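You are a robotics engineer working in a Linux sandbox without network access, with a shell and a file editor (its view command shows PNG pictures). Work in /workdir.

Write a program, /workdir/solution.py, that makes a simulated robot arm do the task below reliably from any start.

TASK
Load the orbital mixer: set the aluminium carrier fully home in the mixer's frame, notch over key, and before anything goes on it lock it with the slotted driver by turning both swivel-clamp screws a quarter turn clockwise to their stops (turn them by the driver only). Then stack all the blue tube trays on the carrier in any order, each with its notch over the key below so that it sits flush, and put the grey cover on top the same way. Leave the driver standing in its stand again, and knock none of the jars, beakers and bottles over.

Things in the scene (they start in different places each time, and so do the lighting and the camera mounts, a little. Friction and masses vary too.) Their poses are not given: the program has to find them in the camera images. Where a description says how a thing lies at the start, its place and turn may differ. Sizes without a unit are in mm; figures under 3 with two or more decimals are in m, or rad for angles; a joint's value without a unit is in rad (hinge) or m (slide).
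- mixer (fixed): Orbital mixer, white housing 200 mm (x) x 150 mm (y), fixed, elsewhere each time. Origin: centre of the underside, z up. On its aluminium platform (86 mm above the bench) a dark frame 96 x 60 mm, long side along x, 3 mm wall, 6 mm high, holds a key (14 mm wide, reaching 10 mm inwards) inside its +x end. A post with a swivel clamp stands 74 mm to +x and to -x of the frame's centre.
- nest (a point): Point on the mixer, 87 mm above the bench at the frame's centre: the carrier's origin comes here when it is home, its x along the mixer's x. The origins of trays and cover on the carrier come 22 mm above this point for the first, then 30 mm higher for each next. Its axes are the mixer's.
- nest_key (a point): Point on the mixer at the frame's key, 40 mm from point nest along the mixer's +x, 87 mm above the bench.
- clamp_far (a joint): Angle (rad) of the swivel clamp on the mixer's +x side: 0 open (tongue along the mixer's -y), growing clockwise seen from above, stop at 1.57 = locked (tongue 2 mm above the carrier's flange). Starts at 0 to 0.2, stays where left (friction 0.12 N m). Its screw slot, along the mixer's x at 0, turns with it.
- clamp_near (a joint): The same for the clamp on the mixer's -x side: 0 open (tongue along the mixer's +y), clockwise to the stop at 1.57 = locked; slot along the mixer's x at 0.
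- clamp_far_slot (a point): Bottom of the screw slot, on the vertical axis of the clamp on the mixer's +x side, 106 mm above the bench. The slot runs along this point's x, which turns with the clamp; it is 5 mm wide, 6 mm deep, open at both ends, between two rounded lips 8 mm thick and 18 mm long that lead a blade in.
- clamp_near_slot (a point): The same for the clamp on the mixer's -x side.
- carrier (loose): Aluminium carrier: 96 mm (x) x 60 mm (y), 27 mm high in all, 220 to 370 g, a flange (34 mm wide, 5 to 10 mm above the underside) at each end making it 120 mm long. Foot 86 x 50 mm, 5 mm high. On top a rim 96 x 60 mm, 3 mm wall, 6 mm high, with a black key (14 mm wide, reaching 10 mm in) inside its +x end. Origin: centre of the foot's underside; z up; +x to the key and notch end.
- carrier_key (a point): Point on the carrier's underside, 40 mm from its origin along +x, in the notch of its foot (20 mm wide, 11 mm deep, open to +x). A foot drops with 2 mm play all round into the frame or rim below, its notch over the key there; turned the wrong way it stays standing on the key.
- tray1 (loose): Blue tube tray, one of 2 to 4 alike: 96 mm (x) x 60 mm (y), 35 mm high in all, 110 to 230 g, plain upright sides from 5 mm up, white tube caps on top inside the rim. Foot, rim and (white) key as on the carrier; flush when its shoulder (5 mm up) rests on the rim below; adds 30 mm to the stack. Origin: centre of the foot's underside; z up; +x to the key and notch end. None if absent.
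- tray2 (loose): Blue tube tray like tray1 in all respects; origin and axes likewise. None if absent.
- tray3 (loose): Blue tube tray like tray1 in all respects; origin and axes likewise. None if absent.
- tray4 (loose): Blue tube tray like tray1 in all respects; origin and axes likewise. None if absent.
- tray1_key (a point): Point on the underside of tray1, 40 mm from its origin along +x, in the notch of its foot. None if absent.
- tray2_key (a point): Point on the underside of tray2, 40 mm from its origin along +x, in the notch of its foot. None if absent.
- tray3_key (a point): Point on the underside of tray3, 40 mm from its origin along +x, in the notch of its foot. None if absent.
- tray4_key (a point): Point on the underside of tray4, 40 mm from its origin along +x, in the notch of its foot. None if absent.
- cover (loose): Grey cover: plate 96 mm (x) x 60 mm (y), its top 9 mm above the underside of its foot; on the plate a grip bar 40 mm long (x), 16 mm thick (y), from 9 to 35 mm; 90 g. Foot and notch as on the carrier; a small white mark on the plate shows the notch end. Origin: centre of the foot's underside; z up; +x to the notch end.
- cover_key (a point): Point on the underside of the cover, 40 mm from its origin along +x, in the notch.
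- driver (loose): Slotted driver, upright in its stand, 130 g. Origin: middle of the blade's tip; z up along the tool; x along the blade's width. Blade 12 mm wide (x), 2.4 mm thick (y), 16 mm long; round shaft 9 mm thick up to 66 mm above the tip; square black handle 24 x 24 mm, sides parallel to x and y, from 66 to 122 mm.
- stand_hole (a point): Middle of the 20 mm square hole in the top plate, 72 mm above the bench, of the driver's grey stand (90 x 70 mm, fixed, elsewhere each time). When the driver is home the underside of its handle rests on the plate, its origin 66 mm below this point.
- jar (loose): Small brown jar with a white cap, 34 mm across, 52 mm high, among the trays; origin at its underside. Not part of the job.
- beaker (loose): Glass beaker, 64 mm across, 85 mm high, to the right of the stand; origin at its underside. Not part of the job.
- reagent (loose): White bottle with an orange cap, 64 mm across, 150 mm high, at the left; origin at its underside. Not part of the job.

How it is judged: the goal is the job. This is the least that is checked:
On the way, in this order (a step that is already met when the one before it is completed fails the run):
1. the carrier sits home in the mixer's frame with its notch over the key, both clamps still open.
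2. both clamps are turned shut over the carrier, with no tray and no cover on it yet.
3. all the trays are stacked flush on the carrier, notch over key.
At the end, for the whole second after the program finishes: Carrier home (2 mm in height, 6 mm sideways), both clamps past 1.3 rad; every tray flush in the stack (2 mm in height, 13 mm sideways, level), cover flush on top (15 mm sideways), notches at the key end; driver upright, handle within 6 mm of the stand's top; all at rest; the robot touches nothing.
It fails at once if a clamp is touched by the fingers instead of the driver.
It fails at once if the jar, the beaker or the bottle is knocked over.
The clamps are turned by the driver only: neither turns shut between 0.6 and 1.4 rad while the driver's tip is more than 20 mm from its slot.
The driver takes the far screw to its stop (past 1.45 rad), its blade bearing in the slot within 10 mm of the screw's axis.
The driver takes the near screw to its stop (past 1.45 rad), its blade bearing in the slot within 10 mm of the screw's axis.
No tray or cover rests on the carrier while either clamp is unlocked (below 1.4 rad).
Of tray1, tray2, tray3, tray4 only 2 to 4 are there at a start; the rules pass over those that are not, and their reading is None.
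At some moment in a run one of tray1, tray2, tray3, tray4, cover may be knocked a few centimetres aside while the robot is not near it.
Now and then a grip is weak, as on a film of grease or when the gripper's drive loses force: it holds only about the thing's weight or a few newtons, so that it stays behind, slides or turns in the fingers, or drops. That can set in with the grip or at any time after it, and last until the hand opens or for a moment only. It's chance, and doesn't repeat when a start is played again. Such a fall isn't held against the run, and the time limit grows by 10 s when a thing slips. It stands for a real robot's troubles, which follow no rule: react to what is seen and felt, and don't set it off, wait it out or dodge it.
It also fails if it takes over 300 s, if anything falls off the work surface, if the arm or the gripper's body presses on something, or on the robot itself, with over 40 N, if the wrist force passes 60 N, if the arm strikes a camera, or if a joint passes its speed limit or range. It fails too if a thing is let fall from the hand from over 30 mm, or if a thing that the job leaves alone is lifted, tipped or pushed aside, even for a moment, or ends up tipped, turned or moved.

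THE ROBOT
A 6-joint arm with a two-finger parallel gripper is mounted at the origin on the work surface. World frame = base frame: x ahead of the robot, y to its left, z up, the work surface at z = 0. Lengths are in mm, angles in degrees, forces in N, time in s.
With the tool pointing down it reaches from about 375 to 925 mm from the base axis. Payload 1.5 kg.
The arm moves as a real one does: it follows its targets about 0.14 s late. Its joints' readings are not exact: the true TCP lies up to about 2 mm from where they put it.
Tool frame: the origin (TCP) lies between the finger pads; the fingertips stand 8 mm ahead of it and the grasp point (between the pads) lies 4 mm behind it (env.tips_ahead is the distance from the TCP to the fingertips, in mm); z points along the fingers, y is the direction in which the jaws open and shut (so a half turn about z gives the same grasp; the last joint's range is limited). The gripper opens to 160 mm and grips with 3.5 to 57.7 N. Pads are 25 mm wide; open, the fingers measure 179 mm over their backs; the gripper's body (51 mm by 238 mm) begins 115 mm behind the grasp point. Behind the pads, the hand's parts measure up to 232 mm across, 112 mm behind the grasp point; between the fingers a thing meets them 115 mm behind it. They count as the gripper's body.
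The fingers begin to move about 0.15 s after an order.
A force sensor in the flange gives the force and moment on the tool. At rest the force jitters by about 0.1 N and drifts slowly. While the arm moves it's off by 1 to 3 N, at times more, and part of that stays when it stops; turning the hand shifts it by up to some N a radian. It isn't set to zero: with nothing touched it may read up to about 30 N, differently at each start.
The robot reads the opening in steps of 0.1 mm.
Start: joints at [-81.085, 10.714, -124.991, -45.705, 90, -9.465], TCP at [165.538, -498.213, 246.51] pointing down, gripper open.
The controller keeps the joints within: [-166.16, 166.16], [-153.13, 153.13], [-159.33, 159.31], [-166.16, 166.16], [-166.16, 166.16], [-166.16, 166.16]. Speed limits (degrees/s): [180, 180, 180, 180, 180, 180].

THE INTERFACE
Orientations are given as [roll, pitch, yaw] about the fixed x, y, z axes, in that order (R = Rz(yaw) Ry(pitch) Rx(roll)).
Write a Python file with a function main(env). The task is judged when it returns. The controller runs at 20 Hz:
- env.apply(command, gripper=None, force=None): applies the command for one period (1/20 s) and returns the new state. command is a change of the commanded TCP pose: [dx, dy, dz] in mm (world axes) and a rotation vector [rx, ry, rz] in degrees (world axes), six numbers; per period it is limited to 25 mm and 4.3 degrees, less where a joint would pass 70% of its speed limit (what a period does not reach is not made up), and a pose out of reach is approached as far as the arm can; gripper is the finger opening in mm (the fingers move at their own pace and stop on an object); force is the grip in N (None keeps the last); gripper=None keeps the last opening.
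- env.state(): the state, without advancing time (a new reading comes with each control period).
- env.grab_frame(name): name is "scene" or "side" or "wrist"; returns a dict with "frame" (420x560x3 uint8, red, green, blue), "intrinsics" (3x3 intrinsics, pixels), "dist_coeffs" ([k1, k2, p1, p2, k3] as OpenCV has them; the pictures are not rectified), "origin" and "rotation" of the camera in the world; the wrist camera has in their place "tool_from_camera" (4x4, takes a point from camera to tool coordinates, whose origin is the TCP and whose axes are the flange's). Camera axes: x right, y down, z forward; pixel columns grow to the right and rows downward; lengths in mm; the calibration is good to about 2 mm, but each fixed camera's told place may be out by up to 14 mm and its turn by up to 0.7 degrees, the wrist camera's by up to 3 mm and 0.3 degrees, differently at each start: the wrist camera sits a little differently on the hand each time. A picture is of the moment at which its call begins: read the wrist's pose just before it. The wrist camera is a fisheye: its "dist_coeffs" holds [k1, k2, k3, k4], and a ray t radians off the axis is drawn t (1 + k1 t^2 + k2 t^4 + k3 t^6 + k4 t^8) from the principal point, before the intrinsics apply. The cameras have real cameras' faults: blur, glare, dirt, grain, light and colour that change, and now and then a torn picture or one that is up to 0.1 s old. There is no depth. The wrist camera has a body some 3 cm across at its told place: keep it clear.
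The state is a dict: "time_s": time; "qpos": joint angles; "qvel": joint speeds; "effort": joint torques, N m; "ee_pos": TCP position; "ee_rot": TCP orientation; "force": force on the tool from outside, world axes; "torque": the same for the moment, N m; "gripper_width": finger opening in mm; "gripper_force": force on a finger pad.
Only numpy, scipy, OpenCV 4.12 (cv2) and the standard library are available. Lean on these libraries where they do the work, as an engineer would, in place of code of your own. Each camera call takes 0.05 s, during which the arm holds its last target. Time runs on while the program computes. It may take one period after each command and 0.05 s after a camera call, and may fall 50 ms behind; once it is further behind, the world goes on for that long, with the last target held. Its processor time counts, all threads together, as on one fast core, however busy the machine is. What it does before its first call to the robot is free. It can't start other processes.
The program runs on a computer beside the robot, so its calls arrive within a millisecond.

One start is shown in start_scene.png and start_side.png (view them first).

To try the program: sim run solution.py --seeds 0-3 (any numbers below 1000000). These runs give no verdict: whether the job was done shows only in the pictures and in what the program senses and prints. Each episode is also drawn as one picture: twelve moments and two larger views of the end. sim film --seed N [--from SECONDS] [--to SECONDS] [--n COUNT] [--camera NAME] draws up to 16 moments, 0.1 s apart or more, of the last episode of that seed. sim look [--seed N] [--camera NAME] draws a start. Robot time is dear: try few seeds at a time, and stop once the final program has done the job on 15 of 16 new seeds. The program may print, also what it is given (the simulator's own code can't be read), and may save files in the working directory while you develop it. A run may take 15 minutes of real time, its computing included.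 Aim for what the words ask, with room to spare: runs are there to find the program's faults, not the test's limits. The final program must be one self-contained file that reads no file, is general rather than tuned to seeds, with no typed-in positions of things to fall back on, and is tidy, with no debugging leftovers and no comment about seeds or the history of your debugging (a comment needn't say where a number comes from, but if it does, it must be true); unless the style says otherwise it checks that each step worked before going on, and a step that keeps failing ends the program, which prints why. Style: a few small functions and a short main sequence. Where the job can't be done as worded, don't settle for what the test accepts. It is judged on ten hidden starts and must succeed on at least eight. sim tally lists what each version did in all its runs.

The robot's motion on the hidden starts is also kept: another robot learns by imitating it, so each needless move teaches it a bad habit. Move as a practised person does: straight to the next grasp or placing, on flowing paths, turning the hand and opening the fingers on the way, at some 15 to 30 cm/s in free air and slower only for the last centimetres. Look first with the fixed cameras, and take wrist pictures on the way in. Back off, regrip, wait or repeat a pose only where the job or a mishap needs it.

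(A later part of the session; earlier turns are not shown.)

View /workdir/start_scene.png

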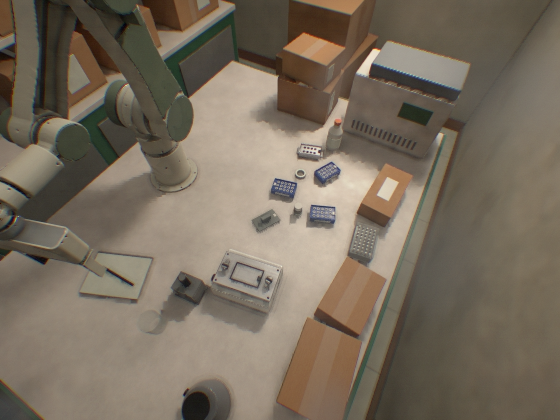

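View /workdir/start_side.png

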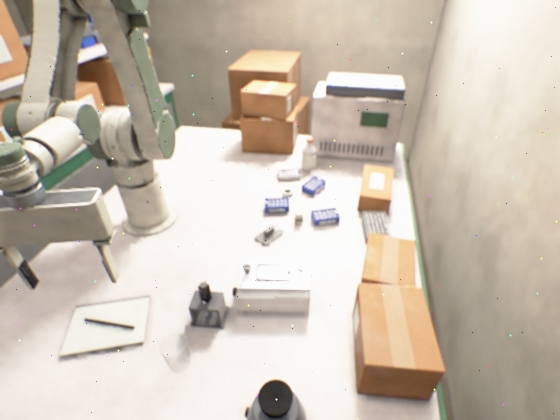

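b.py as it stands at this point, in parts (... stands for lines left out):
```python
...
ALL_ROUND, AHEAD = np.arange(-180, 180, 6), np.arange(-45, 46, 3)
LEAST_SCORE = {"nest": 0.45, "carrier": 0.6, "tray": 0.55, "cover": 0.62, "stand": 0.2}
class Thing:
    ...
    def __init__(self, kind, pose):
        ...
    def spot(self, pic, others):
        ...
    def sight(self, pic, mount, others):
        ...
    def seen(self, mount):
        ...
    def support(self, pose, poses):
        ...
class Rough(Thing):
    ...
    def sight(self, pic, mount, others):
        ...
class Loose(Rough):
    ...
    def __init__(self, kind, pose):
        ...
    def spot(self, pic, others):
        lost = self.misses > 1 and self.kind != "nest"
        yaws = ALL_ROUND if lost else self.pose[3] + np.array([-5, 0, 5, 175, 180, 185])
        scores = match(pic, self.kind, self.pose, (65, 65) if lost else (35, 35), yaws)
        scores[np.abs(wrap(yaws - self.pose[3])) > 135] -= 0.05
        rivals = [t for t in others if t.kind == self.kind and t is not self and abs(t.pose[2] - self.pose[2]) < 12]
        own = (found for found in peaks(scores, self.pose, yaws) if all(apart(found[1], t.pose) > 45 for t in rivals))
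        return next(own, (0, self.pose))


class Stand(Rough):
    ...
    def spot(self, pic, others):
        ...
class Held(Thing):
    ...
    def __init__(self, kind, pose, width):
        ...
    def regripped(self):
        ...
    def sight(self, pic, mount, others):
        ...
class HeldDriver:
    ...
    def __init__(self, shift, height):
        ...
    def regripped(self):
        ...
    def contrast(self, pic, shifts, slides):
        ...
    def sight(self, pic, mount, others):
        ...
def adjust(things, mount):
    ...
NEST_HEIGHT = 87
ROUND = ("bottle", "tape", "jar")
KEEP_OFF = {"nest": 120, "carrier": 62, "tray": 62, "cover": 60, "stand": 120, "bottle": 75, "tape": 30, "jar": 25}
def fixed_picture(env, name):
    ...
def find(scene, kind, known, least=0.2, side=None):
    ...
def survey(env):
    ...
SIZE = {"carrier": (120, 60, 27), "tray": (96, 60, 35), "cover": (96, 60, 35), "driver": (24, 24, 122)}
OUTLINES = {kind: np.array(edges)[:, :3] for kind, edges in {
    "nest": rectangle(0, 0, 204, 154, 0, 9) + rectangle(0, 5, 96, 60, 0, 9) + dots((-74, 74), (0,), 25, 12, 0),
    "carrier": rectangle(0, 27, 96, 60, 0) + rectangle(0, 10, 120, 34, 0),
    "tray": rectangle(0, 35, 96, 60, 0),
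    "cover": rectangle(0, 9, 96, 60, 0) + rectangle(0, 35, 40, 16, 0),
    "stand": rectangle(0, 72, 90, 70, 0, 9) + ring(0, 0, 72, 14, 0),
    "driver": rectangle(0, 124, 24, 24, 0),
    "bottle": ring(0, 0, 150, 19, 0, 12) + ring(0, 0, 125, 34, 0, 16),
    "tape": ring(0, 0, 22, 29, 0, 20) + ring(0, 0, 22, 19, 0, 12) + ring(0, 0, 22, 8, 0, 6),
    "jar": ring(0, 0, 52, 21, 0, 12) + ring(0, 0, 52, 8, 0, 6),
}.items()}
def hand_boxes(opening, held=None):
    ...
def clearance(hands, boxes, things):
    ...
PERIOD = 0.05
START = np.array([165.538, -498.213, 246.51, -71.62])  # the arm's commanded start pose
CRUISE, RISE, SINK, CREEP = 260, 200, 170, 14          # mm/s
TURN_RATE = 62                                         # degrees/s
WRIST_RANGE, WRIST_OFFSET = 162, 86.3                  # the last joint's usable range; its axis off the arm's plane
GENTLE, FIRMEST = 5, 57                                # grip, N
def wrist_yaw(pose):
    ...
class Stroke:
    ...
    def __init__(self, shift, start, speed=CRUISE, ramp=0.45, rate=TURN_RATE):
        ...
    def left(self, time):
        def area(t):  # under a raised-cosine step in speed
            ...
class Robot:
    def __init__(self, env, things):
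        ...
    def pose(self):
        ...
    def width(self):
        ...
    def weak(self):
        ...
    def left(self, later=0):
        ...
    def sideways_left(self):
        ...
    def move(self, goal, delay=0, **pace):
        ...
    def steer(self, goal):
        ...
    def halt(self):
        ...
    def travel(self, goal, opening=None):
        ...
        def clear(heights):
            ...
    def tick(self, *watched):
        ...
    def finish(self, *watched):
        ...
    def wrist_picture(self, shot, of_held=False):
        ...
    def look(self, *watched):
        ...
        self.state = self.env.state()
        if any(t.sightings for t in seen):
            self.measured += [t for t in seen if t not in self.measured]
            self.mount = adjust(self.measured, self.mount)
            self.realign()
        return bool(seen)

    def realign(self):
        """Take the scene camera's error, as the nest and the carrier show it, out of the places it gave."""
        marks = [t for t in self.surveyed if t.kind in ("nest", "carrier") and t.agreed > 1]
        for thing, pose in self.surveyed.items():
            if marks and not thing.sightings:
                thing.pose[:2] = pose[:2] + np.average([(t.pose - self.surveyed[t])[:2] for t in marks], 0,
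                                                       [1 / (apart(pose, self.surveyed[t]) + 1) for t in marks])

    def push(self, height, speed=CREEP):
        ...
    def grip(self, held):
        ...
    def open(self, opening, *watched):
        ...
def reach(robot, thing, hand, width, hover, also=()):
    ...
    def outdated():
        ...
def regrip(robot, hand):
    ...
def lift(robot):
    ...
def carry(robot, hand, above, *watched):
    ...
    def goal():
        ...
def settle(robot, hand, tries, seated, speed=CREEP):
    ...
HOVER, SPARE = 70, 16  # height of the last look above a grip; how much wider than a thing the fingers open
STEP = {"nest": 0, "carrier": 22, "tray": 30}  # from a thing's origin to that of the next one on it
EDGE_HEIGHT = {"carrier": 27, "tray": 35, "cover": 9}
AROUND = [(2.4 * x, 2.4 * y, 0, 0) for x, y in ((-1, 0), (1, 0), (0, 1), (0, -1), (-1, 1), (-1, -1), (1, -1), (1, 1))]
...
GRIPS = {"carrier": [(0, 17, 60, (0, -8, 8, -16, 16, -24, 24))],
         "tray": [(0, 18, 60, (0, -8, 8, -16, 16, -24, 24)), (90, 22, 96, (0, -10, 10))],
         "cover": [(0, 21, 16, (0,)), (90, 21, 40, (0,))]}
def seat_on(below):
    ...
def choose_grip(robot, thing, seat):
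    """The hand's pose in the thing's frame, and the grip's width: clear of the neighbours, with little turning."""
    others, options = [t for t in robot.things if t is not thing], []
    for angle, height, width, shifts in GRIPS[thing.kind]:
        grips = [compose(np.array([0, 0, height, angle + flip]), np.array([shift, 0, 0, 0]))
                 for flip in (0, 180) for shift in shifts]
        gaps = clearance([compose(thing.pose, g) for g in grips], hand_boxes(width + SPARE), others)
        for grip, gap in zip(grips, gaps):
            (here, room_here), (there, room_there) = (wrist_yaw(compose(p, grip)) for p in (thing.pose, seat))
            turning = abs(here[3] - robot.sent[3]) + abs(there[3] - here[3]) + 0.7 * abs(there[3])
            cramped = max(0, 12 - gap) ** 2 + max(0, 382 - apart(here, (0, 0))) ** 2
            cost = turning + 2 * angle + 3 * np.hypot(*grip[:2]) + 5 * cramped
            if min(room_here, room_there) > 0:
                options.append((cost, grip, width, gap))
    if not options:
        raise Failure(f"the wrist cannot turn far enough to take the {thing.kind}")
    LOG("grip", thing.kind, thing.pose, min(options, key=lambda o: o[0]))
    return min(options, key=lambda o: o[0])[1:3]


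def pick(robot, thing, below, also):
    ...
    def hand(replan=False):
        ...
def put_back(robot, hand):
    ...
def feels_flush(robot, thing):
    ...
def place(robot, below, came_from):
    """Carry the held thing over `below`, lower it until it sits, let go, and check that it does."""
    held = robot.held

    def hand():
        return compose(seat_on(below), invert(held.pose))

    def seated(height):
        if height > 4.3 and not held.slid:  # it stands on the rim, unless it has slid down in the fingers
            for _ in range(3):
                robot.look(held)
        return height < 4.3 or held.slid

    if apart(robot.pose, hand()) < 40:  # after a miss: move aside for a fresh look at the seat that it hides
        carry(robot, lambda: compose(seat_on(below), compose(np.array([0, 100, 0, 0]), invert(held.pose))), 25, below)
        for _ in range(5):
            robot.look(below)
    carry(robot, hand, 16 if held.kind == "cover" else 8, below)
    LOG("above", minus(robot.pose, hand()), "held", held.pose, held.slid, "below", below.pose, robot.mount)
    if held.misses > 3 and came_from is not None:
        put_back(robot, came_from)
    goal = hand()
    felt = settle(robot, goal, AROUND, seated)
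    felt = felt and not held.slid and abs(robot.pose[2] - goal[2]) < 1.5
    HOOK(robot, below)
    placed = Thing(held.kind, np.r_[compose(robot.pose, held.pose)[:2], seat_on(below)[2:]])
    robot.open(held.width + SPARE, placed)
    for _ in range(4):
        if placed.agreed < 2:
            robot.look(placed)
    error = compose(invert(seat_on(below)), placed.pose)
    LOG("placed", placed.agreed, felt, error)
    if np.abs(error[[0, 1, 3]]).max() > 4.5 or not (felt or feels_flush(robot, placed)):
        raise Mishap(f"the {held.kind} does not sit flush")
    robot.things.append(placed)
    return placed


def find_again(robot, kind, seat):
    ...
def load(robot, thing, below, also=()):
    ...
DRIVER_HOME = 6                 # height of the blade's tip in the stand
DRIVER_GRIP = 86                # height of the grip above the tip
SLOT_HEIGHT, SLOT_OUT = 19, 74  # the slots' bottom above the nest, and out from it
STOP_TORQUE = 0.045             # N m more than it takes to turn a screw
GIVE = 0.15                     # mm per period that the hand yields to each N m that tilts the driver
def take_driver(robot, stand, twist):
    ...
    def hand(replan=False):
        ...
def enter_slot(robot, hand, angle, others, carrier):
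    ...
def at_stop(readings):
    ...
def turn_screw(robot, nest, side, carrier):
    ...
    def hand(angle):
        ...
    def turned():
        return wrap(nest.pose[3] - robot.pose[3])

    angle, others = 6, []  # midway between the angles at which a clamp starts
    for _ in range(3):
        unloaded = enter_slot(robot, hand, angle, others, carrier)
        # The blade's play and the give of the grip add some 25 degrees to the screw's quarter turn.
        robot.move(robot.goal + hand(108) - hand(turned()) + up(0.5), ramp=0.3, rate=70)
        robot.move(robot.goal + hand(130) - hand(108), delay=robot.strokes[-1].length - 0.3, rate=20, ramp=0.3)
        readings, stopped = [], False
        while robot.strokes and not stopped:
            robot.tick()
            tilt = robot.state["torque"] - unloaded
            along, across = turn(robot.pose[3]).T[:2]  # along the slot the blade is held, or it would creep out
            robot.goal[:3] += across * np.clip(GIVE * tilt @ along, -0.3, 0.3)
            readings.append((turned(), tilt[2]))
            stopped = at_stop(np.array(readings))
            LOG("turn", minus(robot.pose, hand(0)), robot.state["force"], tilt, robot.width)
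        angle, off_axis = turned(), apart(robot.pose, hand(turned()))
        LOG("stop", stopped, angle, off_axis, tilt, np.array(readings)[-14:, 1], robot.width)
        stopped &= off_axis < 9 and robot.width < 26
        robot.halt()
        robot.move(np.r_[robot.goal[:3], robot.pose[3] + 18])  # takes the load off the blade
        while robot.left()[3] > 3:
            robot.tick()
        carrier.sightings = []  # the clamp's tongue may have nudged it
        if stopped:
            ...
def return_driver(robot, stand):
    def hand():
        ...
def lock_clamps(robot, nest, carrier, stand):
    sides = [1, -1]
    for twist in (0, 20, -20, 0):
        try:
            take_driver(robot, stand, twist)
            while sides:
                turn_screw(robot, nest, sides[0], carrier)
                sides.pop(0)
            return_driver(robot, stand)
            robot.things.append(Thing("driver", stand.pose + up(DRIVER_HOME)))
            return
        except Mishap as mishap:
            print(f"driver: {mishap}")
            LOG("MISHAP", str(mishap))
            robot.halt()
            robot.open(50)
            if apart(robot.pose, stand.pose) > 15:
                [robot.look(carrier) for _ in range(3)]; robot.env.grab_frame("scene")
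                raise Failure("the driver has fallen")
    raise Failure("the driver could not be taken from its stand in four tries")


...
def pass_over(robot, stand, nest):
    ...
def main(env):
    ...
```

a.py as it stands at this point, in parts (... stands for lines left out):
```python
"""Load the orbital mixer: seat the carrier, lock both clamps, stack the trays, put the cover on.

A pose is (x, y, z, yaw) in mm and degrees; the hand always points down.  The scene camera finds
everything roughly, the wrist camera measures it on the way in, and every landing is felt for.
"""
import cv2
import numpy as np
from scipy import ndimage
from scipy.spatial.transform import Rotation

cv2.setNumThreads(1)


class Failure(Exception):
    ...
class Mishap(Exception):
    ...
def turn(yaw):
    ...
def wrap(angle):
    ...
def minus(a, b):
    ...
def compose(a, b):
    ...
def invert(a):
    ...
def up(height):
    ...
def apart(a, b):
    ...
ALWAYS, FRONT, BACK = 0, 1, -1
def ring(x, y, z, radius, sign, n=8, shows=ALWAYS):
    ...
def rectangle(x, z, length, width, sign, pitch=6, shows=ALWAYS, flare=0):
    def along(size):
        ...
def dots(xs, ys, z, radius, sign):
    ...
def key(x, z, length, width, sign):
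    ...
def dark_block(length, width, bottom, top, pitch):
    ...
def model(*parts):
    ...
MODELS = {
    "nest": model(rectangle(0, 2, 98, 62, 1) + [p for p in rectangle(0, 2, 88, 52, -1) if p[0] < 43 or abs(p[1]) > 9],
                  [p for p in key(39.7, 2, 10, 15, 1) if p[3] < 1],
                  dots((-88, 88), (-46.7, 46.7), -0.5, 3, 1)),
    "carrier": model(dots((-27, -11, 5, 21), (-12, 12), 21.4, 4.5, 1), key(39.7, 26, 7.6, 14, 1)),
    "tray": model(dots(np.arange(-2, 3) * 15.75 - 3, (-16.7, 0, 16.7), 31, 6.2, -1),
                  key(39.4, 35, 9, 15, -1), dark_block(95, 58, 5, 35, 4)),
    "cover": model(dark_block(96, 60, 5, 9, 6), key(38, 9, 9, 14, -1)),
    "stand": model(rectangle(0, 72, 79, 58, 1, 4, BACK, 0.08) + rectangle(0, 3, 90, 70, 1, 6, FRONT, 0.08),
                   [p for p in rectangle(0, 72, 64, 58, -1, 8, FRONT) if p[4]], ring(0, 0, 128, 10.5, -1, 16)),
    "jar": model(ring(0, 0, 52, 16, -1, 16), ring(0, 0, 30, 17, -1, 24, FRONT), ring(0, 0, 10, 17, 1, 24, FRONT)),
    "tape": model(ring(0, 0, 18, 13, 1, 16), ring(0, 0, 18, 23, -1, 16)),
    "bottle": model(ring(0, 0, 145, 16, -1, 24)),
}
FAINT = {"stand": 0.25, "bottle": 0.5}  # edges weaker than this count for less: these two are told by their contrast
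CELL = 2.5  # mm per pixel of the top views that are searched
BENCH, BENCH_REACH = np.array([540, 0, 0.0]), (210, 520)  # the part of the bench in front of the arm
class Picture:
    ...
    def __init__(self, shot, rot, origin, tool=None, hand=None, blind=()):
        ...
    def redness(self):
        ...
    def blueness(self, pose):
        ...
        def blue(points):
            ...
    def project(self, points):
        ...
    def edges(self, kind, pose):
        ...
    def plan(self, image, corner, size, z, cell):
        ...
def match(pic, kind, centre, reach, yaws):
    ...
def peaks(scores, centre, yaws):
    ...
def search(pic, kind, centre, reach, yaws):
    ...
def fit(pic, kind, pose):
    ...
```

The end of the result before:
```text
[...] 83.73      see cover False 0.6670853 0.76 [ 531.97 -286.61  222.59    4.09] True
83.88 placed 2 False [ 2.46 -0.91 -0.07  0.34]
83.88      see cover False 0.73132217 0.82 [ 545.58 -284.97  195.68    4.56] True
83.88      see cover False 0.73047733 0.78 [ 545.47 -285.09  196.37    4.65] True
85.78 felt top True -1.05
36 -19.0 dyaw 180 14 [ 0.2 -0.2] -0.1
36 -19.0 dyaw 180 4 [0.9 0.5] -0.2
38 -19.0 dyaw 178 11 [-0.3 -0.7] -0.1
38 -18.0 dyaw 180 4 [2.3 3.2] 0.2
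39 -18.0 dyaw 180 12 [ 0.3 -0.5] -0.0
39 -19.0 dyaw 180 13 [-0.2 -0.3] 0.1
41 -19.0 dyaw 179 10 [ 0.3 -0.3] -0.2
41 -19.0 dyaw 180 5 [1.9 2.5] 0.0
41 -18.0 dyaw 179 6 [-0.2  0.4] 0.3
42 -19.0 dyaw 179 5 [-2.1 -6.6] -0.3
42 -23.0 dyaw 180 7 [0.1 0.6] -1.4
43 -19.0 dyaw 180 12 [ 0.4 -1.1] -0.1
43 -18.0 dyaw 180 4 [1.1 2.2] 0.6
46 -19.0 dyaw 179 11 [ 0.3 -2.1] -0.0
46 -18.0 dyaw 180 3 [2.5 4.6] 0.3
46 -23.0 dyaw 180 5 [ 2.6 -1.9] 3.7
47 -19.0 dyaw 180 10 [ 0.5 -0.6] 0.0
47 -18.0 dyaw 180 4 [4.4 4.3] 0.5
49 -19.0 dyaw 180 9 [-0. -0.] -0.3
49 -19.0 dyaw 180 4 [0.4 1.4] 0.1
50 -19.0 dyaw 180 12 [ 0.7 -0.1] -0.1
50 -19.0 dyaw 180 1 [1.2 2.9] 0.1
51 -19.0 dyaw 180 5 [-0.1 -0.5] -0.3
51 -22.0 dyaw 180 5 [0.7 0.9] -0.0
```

```bash
cd /workdir && cat > t14.py <<'X'
import pickle,numpy as np,sys
np.set_printoptions(precision=1,suppress=True,linewidth=200)
for k in (38,46,47,41):
    r=pickle.load(open('d/r%d.pkl'%k,'rb')); L=[(t,a) for t,a in r['log'] if isinstance(a[0],str)]
    st=[s for c,g,f,s in r['states']]; T=np.array([s['time_s'] for s in st]); Y=lambda t:st[np.abs(T-t).argmin()]
    for t,a in L:
        if a[0]=='at grip': g=t
        if a[0]=='above':
            b=a[6]; S=[x for x in r['trace'] if g<x[0]<=t and x[6] and not x[2] and abs(x[5][2]-b[2])<12 and x[1]=='tray']
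            if S and np.abs(np.median([x[5]-b for x in S],0)[:2]).max()>1.8:
                print(k,t,b,Y(t)['ee_rot'][2].round(),a[7])
                for x in S: print('   %.2f %.2f %.2f'%(x[0],x[3],x[4]),x[5]-b,'hand',Y(x[0])['ee_pos']-b[:3],Y(x[0])['ee_rot'][2].round())
X
python3 t14.py
```

```text
38 71.125 [ 554.7 -284.9  168.9    5.2] 5.0 [ 0.7 -1.   0.8  0.1 -0.1  0.4]
   69.62 0.60 0.46 [ 4.2 11.2  8.4  0.1] hand [ 22.1 320.9  74.4] -23.0
   69.83 0.62 0.52 [3.  6.4 6.3 0.8] hand [ 16.9 269.3  74.2] -19.0
   70.03 0.63 0.51 [2.4 3.7 4.8 0.8] hand [ 12.7 217.7  74.1] -14.0
   70.22 0.60 0.61 [2.3 2.7 4.1 0.5] hand [  9.3 166.1  74.2] -10.0
   70.62 0.61 0.63 [1.1 0.5 2.9 0.2] hand [ 3.  62.9 73.9] -0.0
38 78.0417 [ 555.5 -285.4  199.     4.9] 6.0 [ 0.7 -1.   0.9  0.1 -0.1  0.4]
   77.49 0.71 0.60 [1.9 1.8 3.4 0.5] hand [25.8 81.8 65.9] 12.0
46 64.5167 [ 537.1 -282.   138.9    4.1] 4.0 [-2.2 -0.2 -0.2 -0.  -0.2  0.6]
   63.47 0.66 0.55 [3.  6.5 7.9 1.7] hand [ 27.6 208.2  74.2] 11.0
   63.67 0.60 0.56 [2.5 4.6 6.4 0.5] hand [ 20.4 156.8  74.7] 10.0
   63.87 0.59 0.57 [1.1 2.1 4.3 0.1] hand [ 13.7 105.4  74.7] 8.0
46 72.325 [ 538.5 -282.6  169.3    4.1] -176.0 [-1.8 -0.2  0.1 -0.1 -0.3  0.7]
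   71.12 0.60 0.55 [ 3.2 -1.9 -0.6 -0.1] hand [-92.1 212.3 -28.7] -135.0
   71.33 0.63 0.56 [ 2.3 -1.7  0.1  0. ] hand [-77.3 177.4   3.7] -142.0
   71.53 0.66 0.52 [ 2.6 -2.  -0.4  0.2] hand [-60.7 138.7  35.6] -149.0
   71.72 0.70 0.60 [ 2.8 -2.  -0.5  0.2] hand [-41.   95.7  64.8] -158.0
   71.92 0.77 0.70 [ 2.5 -1.7 -0.3 -0. ] hand [-20.7  49.1  74.8] -167.0
47 63.4917 [ 523.7 -245.9  138.8  -10.5] -11.0 [-3.2  0.3 -2.3  0.3  0.2  0.3]
   62.14 0.59 0.48 [5.2 4.7 3.9 0.3] hand [105.5 271.6   4. ] -34.0
   62.34 0.66 0.55 [ 4.4  4.3  4.8 -0.3] hand [ 87.2 225.7  42.4] -30.0
   62.54 0.64 0.54 [4.3 4.4 6.5 0.7] hand [ 69.9 177.4  70.8] -25.0
   62.74 0.58 0.55 [ 0.3 -7.7  4.   1.6] hand [ 49.9 129.2  74.8] -21.0
47 74.1833 [ 525.1 -246.4  169.1  -10.6] -10.0 [-2.7  0.5 -2.1  0.3  0.1  0.5]
   72.83 0.61 0.52 [4.6 6.  4.7 0.6] hand [ 81.6 279.5  74. ] -12.0
   73.03 0.65 0.56 [3.6 4.  4.4 0.6] hand [ 65.6 231.9  74.4] -12.0
   73.23 0.66 0.53 [1.9 1.5 2.  0.2] hand [ 51.4 181.9  74.4] -12.0
   73.43 0.62 0.55 [1.8 1.4 2.8 0.7] hand [ 37.1 132.1  74.4] -11.0
   73.63 0.67 0.63 [1.  0.7 2.4 0.5] hand [23.  82.2 74.5] -11.0
41 57.3167 [ 546.7 -195.2  139.1   10.7] 11.0 [-3.7  0.1  1.6  0.2  0.3  0.5]
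   56.02 0.65 0.53 [4.3 5.7 5.1 0.6] hand [ 66.  270.1   3.4] -35.0
   56.22 0.70 0.61 [3.1 4.2 5.5 0.2] hand [ 54.  222.7  41.4] -27.0
   56.42 0.74 0.63 [1.9 2.5 5.1 0.3] hand [ 43.3 172.7  70. ] -18.0
   56.62 0.79 0.60 [1.1 1.3 3.2 0.4] hand [ 29.9 122.4  74.5] -10.0
   56.82 0.86 0.67 [ 1.6  1.9  6.3 -0.2] hand [16.7 72.3 73.5] -1.0
```

```bash
cd /workdir && python3 - <<'X'
s=open('b.py').read()
def rep(a,b,n=1):
    global s
    assert s.count(a)==n,(a,s.count(a))
    s=s.replace(a,b)
rep("(65, 65) if lost","(85, 85) if lost")
rep('''    def realign(self):''','''    def distrust(self, thing):
        """A thing may have been nudged: from now on its old sightings only serve the camera's calibration."""
        self.measured.append(copy.copy(thing))
        thing.sightings, thing.doubt = [], np.array([1.5, 1.5, 0.3, 1.5])
        thing.expected = np.r_[thing.pose[:2], thing.expected[2], thing.pose[3]]

    def realign(self):''')
rep("        carrier.sightings = []  # the clamp's tongue may have nudged it\n","        robot.distrust(carrier)\n")
rep('''    robot.things.append(placed)
''','''    robot.things.append(placed)
    robot.distrust(placed)
''')
rep('''                [robot.look(carrier) for _ in range(3)]; robot.env.grab_frame("scene")
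''','')
rep('''            if min(room_here, room_there) > 0:
                options.append((cost, grip, width, gap))''','''            if min(room_here, room_there) > 0:
                options.append((cost, grip, width))''')
rep("key=lambda o: o[0])[1:3]","key=lambda o: o[0])[1:]")
open('b.py','w').write(s)
s=open('a.py').read()
s=s.replace('import cv2\n','import copy\n\nimport cv2\n',1)
open('a.py','w').write(s)
X
cat > build.sh <<'X'
cd /workdir; cat a.py b.py | grep -v '^ *\(LOG\|TRACE\|HOOK\)(' > solution.py
X
bash build.sh; python3 -m pyflakes solution.py; awk 'length>120{print FILENAME":"FNR": "length}' solution.py; sed -n '228,$p' solution.py
```

```text
        pose += change[:4]
    return pose, cov[:4, :4], np.mean(weight * (np.abs(offset - rows @ change) < 0.8))


# ---------------------------------------------------------------------------- keeping track of things

ALL_ROUND, AHEAD = np.arange(-180, 180, 6), np.arange(-45, 46, 3)
LEAST_SCORE = {"nest": 0.45, "carrier": 0.6, "tray": 0.55, "cover": 0.62, "stand": 0.2}


class Thing:
    """Something whose pose is known to within a few millimetres, and is refined from wrist pictures."""
    held, memory, blur = False, 20, 1

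    def __init__(self, kind, pose):
        self.kind, self.pose, self.expected = kind, np.array(pose, float), np.array(pose, float)
        self.doubt = np.array([100, 100, 0.3, 100])  # of the expected pose
        self.sightings, self.misses, self.agreed = [], 0, 0

    def spot(self, pic, others):
        return search(pic, self.kind, self.expected, (12, 12), self.expected[3] + np.array([-4, 0, 4]))[0]

    def sight(self, pic, mount, others):
        """Measure the thing in a wrist picture; returns whether that worked."""
        if pic.edges(self.kind, self.pose)[3] < 0.5 or np.linalg.norm(pic.origin - self.pose[:3]) > 420:
            return False
        score, pose = self.spot(pic, others)
        pose, cov, share = fit(pic, self.kind, pose)
        if score < LEAST_SCORE[self.kind] or share < 0.4 or abs(pose[2] - self.pose[2]) > 25:
            self.misses += 1
            return False
        # How an error of the camera's mount (shift in mm, turn in degrees) moves this measurement.
        ray = pose[:3] + [0, 0, np.median(MODELS[self.kind][:, 2])] - pic.origin
        effect = np.zeros((4, 6))
        effect[:3, :3], effect[3, 3:] = pic.tool, pic.tool[2]
        effect[:3, 3:] = np.radians(np.cross(pic.tool.T, ray).T)
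        spread = self.blur * max(1, np.linalg.norm(ray) / 200) ** 3
        whiten = np.linalg.inv(np.linalg.cholesky(0.5 * cov + np.diag([0.1, 0.1, 0.5, 0.1]) ** 2)) / spread
        self.sightings = self.sightings[1 - self.memory:] + [(pose - effect @ mount, effect, whiten)]
        latest = self.seen(mount)[:3]
        self.misses, self.agreed = 0, self.support(latest[0], latest)
        return True

    def seen(self, mount):
        """The poses at which it has been sighted, the latest first."""
        return [raw + effect @ mount for raw, effect, _ in self.sightings[::-1]]

    def support(self, pose, poses):
        return sum(np.abs(minus(pose, other) / [3, 3, 8, 3]).max() < self.blur for other in poses)


class Rough(Thing):
    """Something known only roughly.  Stale or torn pictures disagree: its pose follows the majority of sightings."""
    jury = 20

    def sight(self, pic, mount, others):
        if not super().sight(pic, mount, others):
            return False
        poses = self.seen(mount)[:self.jury]
        self.pose = max([self.pose, *poses], key=lambda pose: self.support(pose, poses))
        return True


class Loose(Rough):
    """Something found by the scene camera: it may be some centimetres off, or the other way round."""

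    def __init__(self, kind, pose):
        super().__init__(kind, pose)
        if kind != "nest":  # it can move, so only the latest sightings count
            self.memory, self.jury = 5, 3

    def spot(self, pic, others):
        lost = self.misses > 1 and self.kind != "nest"
        yaws = ALL_ROUND if lost else self.pose[3] + np.array([-5, 0, 5, 175, 180, 185])
        scores = match(pic, self.kind, self.pose, (85, 85) if lost else (35, 35), yaws)
        scores[np.abs(wrap(yaws - self.pose[3])) > 135] -= 0.05
        rivals = [t for t in others if t.kind == self.kind and t is not self and abs(t.pose[2] - self.pose[2]) < 12]
        own = (found for found in peaks(scores, self.pose, yaws) if all(apart(found[1], t.pose) > 45 for t in rivals))
        return next(own, (0, self.pose))


class Stand(Rough):
    """The driver's stand.  Shadows look much like it, so the matches of all pictures are pooled."""
    memory, jury, blur, votes, count = 12, 3, 3, 0, 0

    def spot(self, pic, others):
        self.votes, self.count = self.votes + match(pic, "stand", self.expected, (45, 45), AHEAD), self.count + 1
        score, pose = peaks(self.votes, self.expected, AHEAD)[0]
        self.votes = ndimage.shift(self.votes, np.r_[0, (self.expected - pose)[1::-1] / CELL], order=0, mode="nearest")
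        self.expected = pose
        return score / self.count, pose


class Held(Thing):
    """Something in the fingers; its pose is in the frame of the hand, midway between the pads."""
    held, memory, squeeze = True, 8, 22

    def __init__(self, kind, pose, width):
        super().__init__(kind, [pose[0], 0, pose[2], 90 * round(pose[3] / 90)])
        self.doubt, self.as_gripped = np.array([3, 0.15, 0.3, 0.5]), self.pose.copy()
        self.height, self.width, self.slid = -pose[2], width, False

    def regripped(self):
        return Held(self.kind, self.as_gripped, self.width)

    def sight(self, pic, mount, others):
        seen = super().sight(pic, mount, others)
        if len(self.sightings) > 2 and self.kind != "cover":  # the plain cover does not show its distance well
            height = np.median(self.seen(mount)[:3], 0)[2]
            if height < self.expected[2] - 3.5:
                self.pose[2] = self.expected[2] = height
                self.sightings, self.slid = self.sightings[-2:], True
        return seen


class HeldDriver:
    """The driver in the fingers, gripped `height` above its tip, and known by the outline of its handle."""
    kind, held, sightings, width, squeeze = "driver", True, (), 24, 35

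    def __init__(self, shift, height):
        self.pose, self.height, self.slid = np.array([shift, 0, -height, 0.0]), height, False
        self.from_camera, self.votes, self.slides = None, 0, [0, 0]

    def regripped(self):
        return HeldDriver(self.pose[0], self.height)

    def contrast(self, pic, shifts, slides):
        """How sharp the handle's upper rear and lower front edges are, if it is shifted forward or has slid down."""
        total = 0
        for x, z in ((-10.7, 122), (10.7, 66)):
            points = np.broadcast_arrays(x + shifts[:, None, None] + np.array([[-0.8], [0.8]]),
                                         np.arange(-4, 5, 2), z - self.height - slides[:, None, None])
            pixels = pic.project(np.stack(points, -1)).astype(np.float32).reshape(len(shifts), -1, 2)
            rear, front = np.log(cv2.remap(pic.grey, pixels, None, cv2.INTER_CUBIC)).reshape(-1, 2, 5).mean(2).T
            total = total + np.sqrt(np.maximum((front - rear) * np.sign(x), 0))
        return total

    def sight(self, pic, mount, others):
        if self.from_camera is None:  # shifts count from the camera, whose place on the hand is still being refined
            self.from_camera = self.pose[0] - pic.origin[0] + np.arange(-6, 6.1, 0.2)
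        shifts, slides = self.from_camera + pic.origin[0], np.arange(0, 42, 1.0)
        shifted = self.contrast(pic, shifts, np.zeros_like(shifts))
        self.votes = self.votes + shifted ** 4 * (not self.slid)
        shift = shifts[self.votes.argmax()] if self.votes.any() else self.pose[0]
        slid = self.contrast(pic, np.full_like(slides, shift), slides)
        moved = abs(shifts[shifted.argmax()] - shift) > 2.5
        self.slides.append(slides[slid.argmax()] * (slid.max() > max(0.55, shifted.max() + 0.05 - 0.1 * moved)))
        slide = np.median(self.slides[-3:]) * (np.median(self.slides[-3:]) > 4)
        self.pose, self.slid = np.array([shift, 0, -self.height - slide, 0]), self.slid or slide > 0
        return True


def adjust(things, mount):
    """Robust least squares over all sightings: updates the things' poses, returns the wrist camera's mount error."""
    things = [t for t in things if t.sightings]
    size = 6 + 4 * len(things)
    info, pull = np.zeros((size, size)), np.zeros(size)
    info[:6, :6] = np.diag(1 / np.array([2.2, 2.2, 1.7, 0.2, 0.2, 0.7]) ** 2)
    pull[:6] = -info[:6, :6] @ mount
    rows, errors = [], []
    for i, thing in enumerate(things):
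        own = slice(6 + 4 * i, 10 + 4 * i)
        info[own, own], pull[own] = np.diag(thing.doubt ** -2), minus(thing.expected, thing.pose) / thing.doubt ** 2
        for raw, effect, whiten in thing.sightings:
            rows.append(np.zeros((4, size)))
            rows[-1][:, :6], rows[-1][:, own] = -whiten @ effect, whiten
            errors.append(whiten @ minus(raw + effect @ mount, thing.pose))
    rows, errors, change = np.array(rows), np.array(errors), np.zeros(size)
    for scale in (12, 6, 3, 3):
        weight = 1 / (1 + np.sum((errors - rows @ change) ** 2, 1) / scale ** 2) ** 2
        weighted = (rows * weight[:, None, None]).reshape(-1, size).T
        change = np.linalg.solve(info + weighted @ rows.reshape(-1, size), pull + weighted @ errors.ravel())
    for thing, step in zip(things, change[6:].reshape(-1, 4)):
        thing.pose = thing.pose + step
    return mount + change[:6]


# ---------------------------------------------------------------------------- the first look

NEST_HEIGHT = 87
ROUND = ("bottle", "tape", "jar")
KEEP_OFF = {"nest": 120, "carrier": 62, "tray": 62, "cover": 60, "stand": 120, "bottle": 75, "tape": 30, "jar": 25}


def fixed_picture(env, name):
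    shots = [env.grab_frame(name) for _ in range(3)]
    shot = dict(shots[0], frame=np.median([s["frame"] for s in shots], 0))
    return Picture(shot, Rotation.from_euler("xyz", shot["rotation"], degrees=True).as_matrix(), shot["origin"])


def find(scene, kind, known, least=0.2, side=None):
    """The poses, best first, at which the scene camera shows a kind of thing on the bench, clear of those known."""
    centre = BENCH + [0, 60 * (kind == "bottle"), NEST_HEIGHT * (kind == "nest")]
    yaws = [0] if kind in ROUND else AHEAD if kind == "stand" else ALL_ROUND
    for score, pose in search(scene, kind, centre, BENCH_REACH, yaws):
        if score < least or any(apart(pose, t.pose) < max(KEEP_OFF[kind], KEEP_OFF.get(t.kind, 0)) for t in known):
            continue
        next_tray = min((apart(pose, t.pose) for t in known if t.kind == "tray"), default=1000)
        if kind == "tray" and score < 0.6:  # glare can wash out a tray's top, but it stays blue
            if next_tray < 105 or score + scene.blueness(pose) + side.blueness(pose) < 0.75:
                continue
        if kind == "jar" and next_tray > 230:
            continue
        yield pose


def survey(env):
    scene, side, things = fixed_picture(env, "scene"), fixed_picture(env, "side"), []
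    for kind in KEEP_OFF:
        for _, pose in zip(range(4 if kind == "tray" else 1), find(scene, kind, things, side=side)):
            things.append((Stand if kind == "stand" else Loose)(kind, pose))
        if kind not in ROUND and not any(t.kind == kind for t in things):
            raise Failure(f"the scene camera shows no {kind}")
    return things


# ---------------------------------------------------------------------------- the room things take up

SIZE = {"carrier": (120, 60, 27), "tray": (96, 60, 35), "cover": (96, 60, 35), "driver": (24, 24, 122)}
OUTLINES = {kind: np.array(edges)[:, :3] for kind, edges in {
    "nest": rectangle(0, 0, 204, 154, 0, 9) + rectangle(0, 5, 96, 60, 0, 9) + dots((-74, 74), (0,), 25, 12, 0),
    "carrier": rectangle(0, 27, 96, 60, 0) + rectangle(0, 10, 120, 34, 0),
    "tray": rectangle(0, 35, 96, 60, 0),
    "cover": rectangle(0, 9, 96, 60, 0) + rectangle(0, 35, 40, 16, 0),
    "stand": rectangle(0, 72, 90, 70, 0, 9) + ring(0, 0, 72, 14, 0),
    "driver": rectangle(0, 124, 24, 24, 0),
    "bottle": ring(0, 0, 150, 19, 0, 12) + ring(0, 0, 125, 34, 0, 16),
    "tape": ring(0, 0, 22, 29, 0, 20) + ring(0, 0, 22, 19, 0, 12) + ring(0, 0, 22, 8, 0, 6),
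    "jar": ring(0, 0, 52, 21, 0, 12) + ring(0, 0, 52, 8, 0, 6),
}.items()}


def hand_boxes(opening, held=None):
    """Boxes (low corner, high corner) around the fingers, the gripper's body and what it holds."""
    gap = opening / 2
    boxes = [[(-13, gap, -8), (13, gap + 12, 119)], [(-13, -gap - 12, -8), (13, -gap, 119)],
             [(-25, -119, 116), (25, 119, 185)]]
    if held:
        length, width, height = SIZE[held.kind]
        half = np.abs(turn(held.pose[3])) @ [length / 2, width / 2, 0]
        boxes.append([held.pose[:3] - half, held.pose[:3] + half + [0, 0, height]])
    return boxes


def clearance(hands, boxes, things):
    """For each pose of the hand, the least gap between its boxes and the things."""
    hands, (low, high) = np.array(hands), np.array(boxes).transpose(1, 0, 2)[:, :, None, None]
    tops = np.vstack([OUTLINES[t.kind] @ turn(t.pose[3]).T + t.pose[:3] for t in things])
    tops = tops[np.min(np.linalg.norm(tops[:, None, :2] - hands[::3, :2], axis=2), 1) < 190]
    local = (tops - hands[:, None, :3]) @ np.array([turn(yaw) for yaw in hands[:, 3]])
    gaps = np.maximum((low - local).max(3), (local - high)[..., :2].max(3))
    return gaps.min((0, 2), initial=100)


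# ---------------------------------------------------------------------------- the arm

PERIOD = 0.05
START = np.array([165.538, -498.213, 246.51, -71.62])  # the arm's commanded start pose
CRUISE, RISE, SINK, CREEP = 260, 200, 170, 14          # mm/s
TURN_RATE = 62                                         # degrees/s
WRIST_RANGE, WRIST_OFFSET = 162, 86.3                  # the last joint's usable range; its axis off the arm's plane
GENTLE, FIRMEST = 5, 57                                # grip, N


def wrist_yaw(pose):
    """The pose with its yaw unwrapped into the last joint's turn, and how much of the joint's range is left."""
    base = np.degrees(np.arctan2(pose[1], pose[0]) - np.arcsin(WRIST_OFFSET / np.hypot(pose[0], pose[1])))
    joint = wrap(pose[3] - base)
    return np.r_[pose[:3], base + joint], WRIST_RANGE - abs(joint)


class Stroke:
    """A smooth displacement.  The hand's path is the sum of strokes that overlap in time."""

    def __init__(self, shift, start, speed=CRUISE, ramp=0.45, rate=TURN_RATE):
        cruise = max(np.linalg.norm(shift[:3]) / speed, abs(shift[3]) / rate)
        self.shift, self.start = shift, start
        self.ramp = min(ramp, max(np.sqrt(cruise * ramp), 0.2))
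        self.length = max(cruise, self.ramp) + self.ramp

    def left(self, time):
        def area(t):  # under a raised-cosine step in speed
            u = np.clip(t / self.ramp, 0, 1)
            return self.ramp * (u - np.sin(np.pi * u) / np.pi) / 2 + np.maximum(t - self.ramp, 0)
        t, cruise = np.minimum(time - self.start, self.length), self.length - self.ramp
        return np.multiply.outer(1 - (area(t) - area(t - cruise)) / cruise, self.shift)


class Robot:
    def __init__(self, env, things):
        self.env, self.state = env, env.state()
        self.sent, self.goal, self.strokes = START.copy(), START.copy(), []
        self.clock, self.ticks = 0.0, 0
        self.opening, self.next_opening, self.squeeze = 160, None, GENTLE
        self.things, self.held = things, None     # what stands around, and what is in the fingers
< truncated lines 296-522 >
...hand`, and while `seated` denies it, lift and try again with the next of the offsets."""
    for offset in [None, *tries]:
        if offset:
            robot.move(robot.goal + up(3))
            robot.move(np.r_[compose(hand, np.array(offset))[:2], robot.goal[2], hand[3] + offset[3]], delay=0.25)
            robot.finish()
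        slide = -robot.held.pose[2] - robot.held.height
        touched = robot.push(hand[2] - 4 - max(slide, 0) - 2 * robot.held.slid, speed)
        if seated(robot.pose[2] - hand[2]):
            return touched
    return None


# ---------------------------------------------------------------------------- carrier, trays and cover

HOVER, SPARE = 70, 16  # height of the last look above a grip; how much wider than a thing the fingers open
STEP = {"nest": 0, "carrier": 22, "tray": 30}  # from a thing's origin to that of the next one on it
EDGE_HEIGHT = {"carrier": 27, "tray": 35, "cover": 9}
AROUND = [(2.4 * x, 2.4 * y, 0, 0) for x, y in ((-1, 0), (1, 0), (0, 1), (0, -1), (-1, 1), (-1, -1), (1, -1), (1, 1))]
# Ways to grip a thing: turn of the hand against it, height, width, shifts along the pads.
GRIPS = {"carrier": [(0, 17, 60, (0, -8, 8, -16, 16, -24, 24))],
         "tray": [(0, 18, 60, (0, -8, 8, -16, 16, -24, 24)), (90, 22, 96, (0, -10, 10))],
         "cover": [(0, 21, 16, (0,)), (90, 21, 40, (0,))]}


def seat_on(below):
    return np.r_[below.pose[:2], below.expected[2] + STEP[below.kind], below.pose[3]]


def choose_grip(robot, thing, seat):
    """The hand's pose in the thing's frame, and the grip's width: clear of the neighbours, with little turning."""
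    others, options = [t for t in robot.things if t is not thing], []
    for angle, height, width, shifts in GRIPS[thing.kind]:
        grips = [compose(np.array([0, 0, height, angle + flip]), np.array([shift, 0, 0, 0]))
                 for flip in (0, 180) for shift in shifts]
        gaps = clearance([compose(thing.pose, g) for g in grips], hand_boxes(width + SPARE), others)
        for grip, gap in zip(grips, gaps):
            (here, room_here), (there, room_there) = (wrist_yaw(compose(p, grip)) for p in (thing.pose, seat))
            turning = abs(here[3] - robot.sent[3]) + abs(there[3] - here[3]) + 0.7 * abs(there[3])
            cramped = max(0, 12 - gap) ** 2 + max(0, 382 - apart(here, (0, 0))) ** 2
            cost = turning + 2 * angle + 3 * np.hypot(*grip[:2]) + 5 * cramped
            if min(room_here, room_there) > 0:
                options.append((cost, grip, width))
    if not options:
        raise Failure(f"the wrist cannot turn far enough to take the {thing.kind}")
    return min(options, key=lambda o: o[0])[1:]


def pick(robot, thing, below, also):
    choice = []

    def hand(replan=False):
        if replan:
            choice[:] = choose_grip(robot, thing, seat_on(below))
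        return compose(thing.pose, choice[0])

    # One of the neighbours may have been knocked to where a finger is to go.
    near = [t for t in robot.things if isinstance(t, Loose) and t.kind in GRIPS and 0 < apart(t.pose, thing.pose) < 180]
    reach(robot, thing, hand, lambda: choice[1], HOVER, [*also, *near])
    robot.grip(Held(thing.kind, compose(invert(robot.pose), thing.pose) * [1, 0, 1, 1], choice[1]))
    robot.things.remove(thing)
    lift(robot)
    robot.held.slid = thing.pose[2] > 15  # off the bench, only the camera has told its height


def put_back(robot, hand):
    """Set a thing that hangs askew in the fingers down where it came from."""
    carry(robot, lambda: hand, 5)
    robot.held, robot.squeeze = None, GENTLE
    for _ in range(20):
        if not robot.push(hand[2] - 24, 25) or robot.pose[2] < hand[2] - 18:
            break
    raise Mishap("it had turned in the fingers")


def feels_flush(robot, thing):
    """Touch the top edges of a thing just set down; returns whether they are as low as they should be."""
    top = thing.expected[2] + EDGE_HEIGHT[thing.kind] + robot.env.tips_ahead
    robot.move(np.r_[robot.goal[:2], top + 10, robot.goal[3]], speed=120)
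    robot.finish()
    robot.open(52 if abs(np.sin(np.radians(robot.goal[3] - thing.pose[3]))) < 0.7 else 88)
    touched = robot.push(top - 3)
    return touched and robot.pose[2] < top + 0.8


def place(robot, below, came_from):
    """Carry the held thing over `below`, lower it until it sits, let go, and check that it does."""
    held = robot.held

    def hand():
        return compose(seat_on(below), invert(held.pose))

    def seated(height):
        if height > 4.3 and not held.slid:  # it stands on the rim, unless it has slid down in the fingers
            for _ in range(3):
                robot.look(held)
        return height < 4.3 or held.slid

    if apart(robot.pose, hand()) < 40:  # after a miss: move aside for a fresh look at the seat that it hides
        carry(robot, lambda: compose(seat_on(below), compose(np.array([0, 100, 0, 0]), invert(held.pose))), 25, below)
        for _ in range(5):
            robot.look(below)
    carry(robot, hand, 16 if held.kind == "cover" else 8, below)
    if held.misses > 3 and came_from is not None:
        put_back(robot, came_from)
    goal = hand()
    felt = settle(robot, goal, AROUND, seated)
    felt = felt and not held.slid and abs(robot.pose[2] - goal[2]) < 1.5
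    placed = Thing(held.kind, np.r_[compose(robot.pose, held.pose)[:2], seat_on(below)[2:]])
    robot.open(held.width + SPARE, placed)
    for _ in range(4):
        if placed.agreed < 2:
            robot.look(placed)
    error = compose(invert(seat_on(below)), placed.pose)
    if np.abs(error[[0, 1, 3]]).max() > 4.5 or not (felt or feels_flush(robot, placed)):
        raise Mishap(f"the {held.kind} does not sit flush")
    robot.things.append(placed)
    robot.distrust(placed)
    return placed


def find_again(robot, kind, seat):
    """Stop, let go, and look for a thing that has gone astray: first close by, then all over the bench."""
    robot.halt()
    robot.open(max(robot.width + SPARE * (robot.width > 10 and not robot.opening), robot.opening))
    robot.move(robot.goal + up(45))
    for _ in range(3):
        robot.finish()
        robot.open(max(robot.width, 76))
        pic, centre = robot.wrist_picture(robot.env.grab_frame("wrist")), compose(robot.pose, np.array([40, 0, 0, 0]))
        found = sorted((f for z in {0, 30, NEST_HEIGHT, seat[2] - 30, seat[2]} if z < robot.pose[2]
                        for f in search(pic, kind, np.r_[centre[:2], z], (120, 130), ALL_ROUND)[:4]),
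                       key=lambda f: -f[0] - 0.03 * (f[1][2] == 0))
        for i, (score, pose) in enumerate(found):
            known = any(t.kind == kind and np.abs(pose - t.pose)[:3].max() < 25 for t in robot.things)
            if score > LEAST_SCORE[kind] + 0.08 and not known and all(apart(pose, p) > 45 for _, p in found[:i]):
                height = fit(pic, kind, pose)[0][2]
                return Loose(kind, np.r_[pose[:2], np.clip(height, pose[2] + 3, pose[2] + 8) * (height > 15), pose[3]])
        for pose in find(fixed_picture(robot.env, "scene"), kind, robot.things, 0.6):
            return Loose(kind, pose)
        back = compose(robot.goal, np.array([-70, 0, 35, 0]))
        robot.travel(back if 400 < apart(back, (0, 0)) < 800 else robot.goal + up(60))
    raise Failure(f"the {kind} is lost: it lies nowhere upright")


def load(robot, thing, below, also=()):
    """Put a thing on `below`; returns it in its new place."""
    for attempt in range(5):
        try:
            pick(robot, thing, below, also)
            return place(robot, below, robot.goal.copy() if attempt < 2 else None)
        except Mishap as mishap:
            print(f"{thing.kind}: {mishap}")
            robot.things = [t for t in robot.things if t is not thing]
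            thing = find_again(robot, thing.kind, seat_on(below))
            robot.things.append(thing)
    raise Failure(f"the {thing.kind} could not be put in place in five tries")


# ---------------------------------------------------------------------------- the clamps

DRIVER_HOME = 6                 # height of the blade's tip in the stand
DRIVER_GRIP = 86                # height of the grip above the tip
SLOT_HEIGHT, SLOT_OUT = 19, 74  # the slots' bottom above the nest, and out from it
STOP_TORQUE = 0.045             # N m more than it takes to turn a screw
GIVE = 0.15                     # mm per period that the hand yields to each N m that tilts the driver


def take_driver(robot, stand, twist):
    """Grip the driver in its stand.  The pads close gently and slide down the handle, which squares it to them."""
    def hand(replan=False):
        return stand.pose + [0, 0, DRIVER_HOME + DRIVER_GRIP + 20, twist]

    driver = Thing("driver", stand.pose + up(DRIVER_HOME))
    robot.things.append(driver)
    try:
        reach(robot, stand, hand, lambda: 34, 38)
    finally:
        robot.things.remove(driver)
    robot.opening, robot.squeeze = 0, GENTLE
    robot.move(robot.goal - up(24), delay=0.1, speed=50, ramp=0.25)
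    robot.finish()
    robot.goal[2] = robot.pose[2]  # stop pressing, and let the arm spring back
    for _ in range(4):
        robot.tick()
    robot.grip(HeldDriver(0, robot.pose[2] - DRIVER_HOME))


def enter_slot(robot, hand, angle, others, carrier):
    """Set the blade into a slot that lies at `angle` or one of the `others`, and have the driver firmly in hand."""
    lift(robot)
    carry(robot, lambda: hand(angle), 10, carrier)
    unloaded, tries = robot.state["torque"], [(0, 0, 0, angle - other) for other in others]
    if settle(robot, hand(angle), tries, lambda height: height < 3 or robot.held.slid or not others) is None:
        raise Failure("the blade does not go into the slot")
    height = robot.pose[2] - NEST_HEIGHT - SLOT_HEIGHT
    if robot.weak or height > DRIVER_GRIP + 12:
        regrip(robot, robot.goal + up(robot.held.height - height))
    elif robot.held.slid or height > robot.held.height + 2:
        robot.held = HeldDriver(robot.held.pose[0], height)
    return unloaded


def at_stop(readings):
    """Whether the last of the readings (angle, torque) rise above the trend that the sensor's drift gives."""
    if readings[-1, 0] < 115:
        return False
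    trend = np.polyfit(*readings[(readings[:, 0] > 65) & (readings[:, 0] < 113)].T, 1)
    return np.median(readings[-3:, 1] - np.polyval(trend, readings[-3:, 0])) > STOP_TORQUE


def turn_screw(robot, nest, side, carrier):
    """Turn the screw on the nest's +x or -x side clockwise until its stop is felt."""
    def hand(angle):
        slot = compose(nest.pose, np.array([SLOT_OUT * side, 0, 0, -angle]))
        return compose(np.r_[slot[:2], NEST_HEIGHT + SLOT_HEIGHT, slot[3]], invert(robot.held.pose))

    def turned():
        return wrap(nest.pose[3] - robot.pose[3])

    angle, others = 6, []  # midway between the angles at which a clamp starts
    for _ in range(3):
        unloaded = enter_slot(robot, hand, angle, others, carrier)
        # The blade's play and the give of the grip add some 25 degrees to the screw's quarter turn.
        robot.move(robot.goal + hand(108) - hand(turned()) + up(0.5), ramp=0.3, rate=70)
        robot.move(robot.goal + hand(130) - hand(108), delay=robot.strokes[-1].length - 0.3, rate=20, ramp=0.3)
        readings, stopped = [], False
        while robot.strokes and not stopped:
            robot.tick()
            tilt = robot.state["torque"] - unloaded
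            along, across = turn(robot.pose[3]).T[:2]  # along the slot the blade is held, or it would creep out
            robot.goal[:3] += across * np.clip(GIVE * tilt @ along, -0.3, 0.3)
            readings.append((turned(), tilt[2]))
            stopped = at_stop(np.array(readings))
        angle, off_axis = turned(), apart(robot.pose, hand(turned()))
        stopped &= off_axis < 9 and robot.width < 26
        robot.halt()
        robot.move(np.r_[robot.goal[:3], robot.pose[3] + 18])  # takes the load off the blade
        while robot.left()[3] > 3:
            robot.tick()
        robot.distrust(carrier)
        if stopped:
            return
        print(f"clamp: no clean stop after {angle:.0f} degrees")
        angle, others = 85, [58, 32, 6]
    raise Failure("a clamp does not turn to its stop")


def return_driver(robot, stand):
    def hand():
        return compose(stand.pose + up(DRIVER_HOME), invert(robot.held.pose))

    lift(robot)
    carry(robot, hand, 72)  # the tip is just above the hole
    along = [(x, 0, 0, 0) for x in (-6, 6, -12, 12)]
    if settle(robot, hand() + up(64), along, lambda height: height < -1, speed=35) is None:
        raise Failure("the driver does not go into its stand")
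    robot.move(hand() + up(5 + 14 * robot.held.slid), speed=120)
    while robot.left()[2] < -0.7 and not robot.weak:
        robot.tick()
    robot.halt()
    robot.push(hand()[2] - 4 - 10 * robot.held.slid)
    if robot.pose[2] > hand()[2] + 6 + 14 * robot.held.slid:
        raise Failure("the driver is not home in its stand")
    robot.open(44)


def lock_clamps(robot, nest, carrier, stand):
    sides = [1, -1]
    for twist in (0, 20, -20, 0):
        try:
            take_driver(robot, stand, twist)
            while sides:
                turn_screw(robot, nest, sides[0], carrier)
                sides.pop(0)
            return_driver(robot, stand)
            robot.things.append(Thing("driver", stand.pose + up(DRIVER_HOME)))
            return
        except Mishap as mishap:
            print(f"driver: {mishap}")
            robot.halt()
            robot.open(50)
            if apart(robot.pose, stand.pose) > 15:
                raise Failure("the driver has fallen")
    raise Failure("the driver could not be taken from its stand in four tries")


# ---------------------------------------------------------------------------- the job

def pass_over(robot, stand, nest):
    """Set out for the carrier by way of the stand and the mixer, measuring both in passing."""
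    robot.opening = 60 + SPARE
    robot.move(wrist_yaw(compose(nest.pose, np.array([-60, 0, 85, 0])))[0])
    while np.linalg.norm(robot.left()[:3]) > 60:
        robot.tick(stand, nest)


def main(env):
    try:
        robot = Robot(env, survey(env))
        nest, carrier, cover, stand = (next(t for t in robot.things if t.kind == kind)
                                       for kind in ("nest", "carrier", "cover", "stand"))
        trays = sorted((t for t in robot.things if t.kind == "tray"), key=lambda t: apart(t.pose, nest.pose))

        pass_over(robot, stand, nest)
        top = load(robot, carrier, nest, also=(nest, stand))
        lock_clamps(robot, nest, top, stand)
        for thing in trays + [cover]:
            top = load(robot, thing, top)
        robot.move(robot.goal + up(70))
        robot.finish()
        print(f"done: carrier locked, {len(trays)} trays and the cover stacked")
    except Failure as failure:
        print(f"stopped: {failure}")
```

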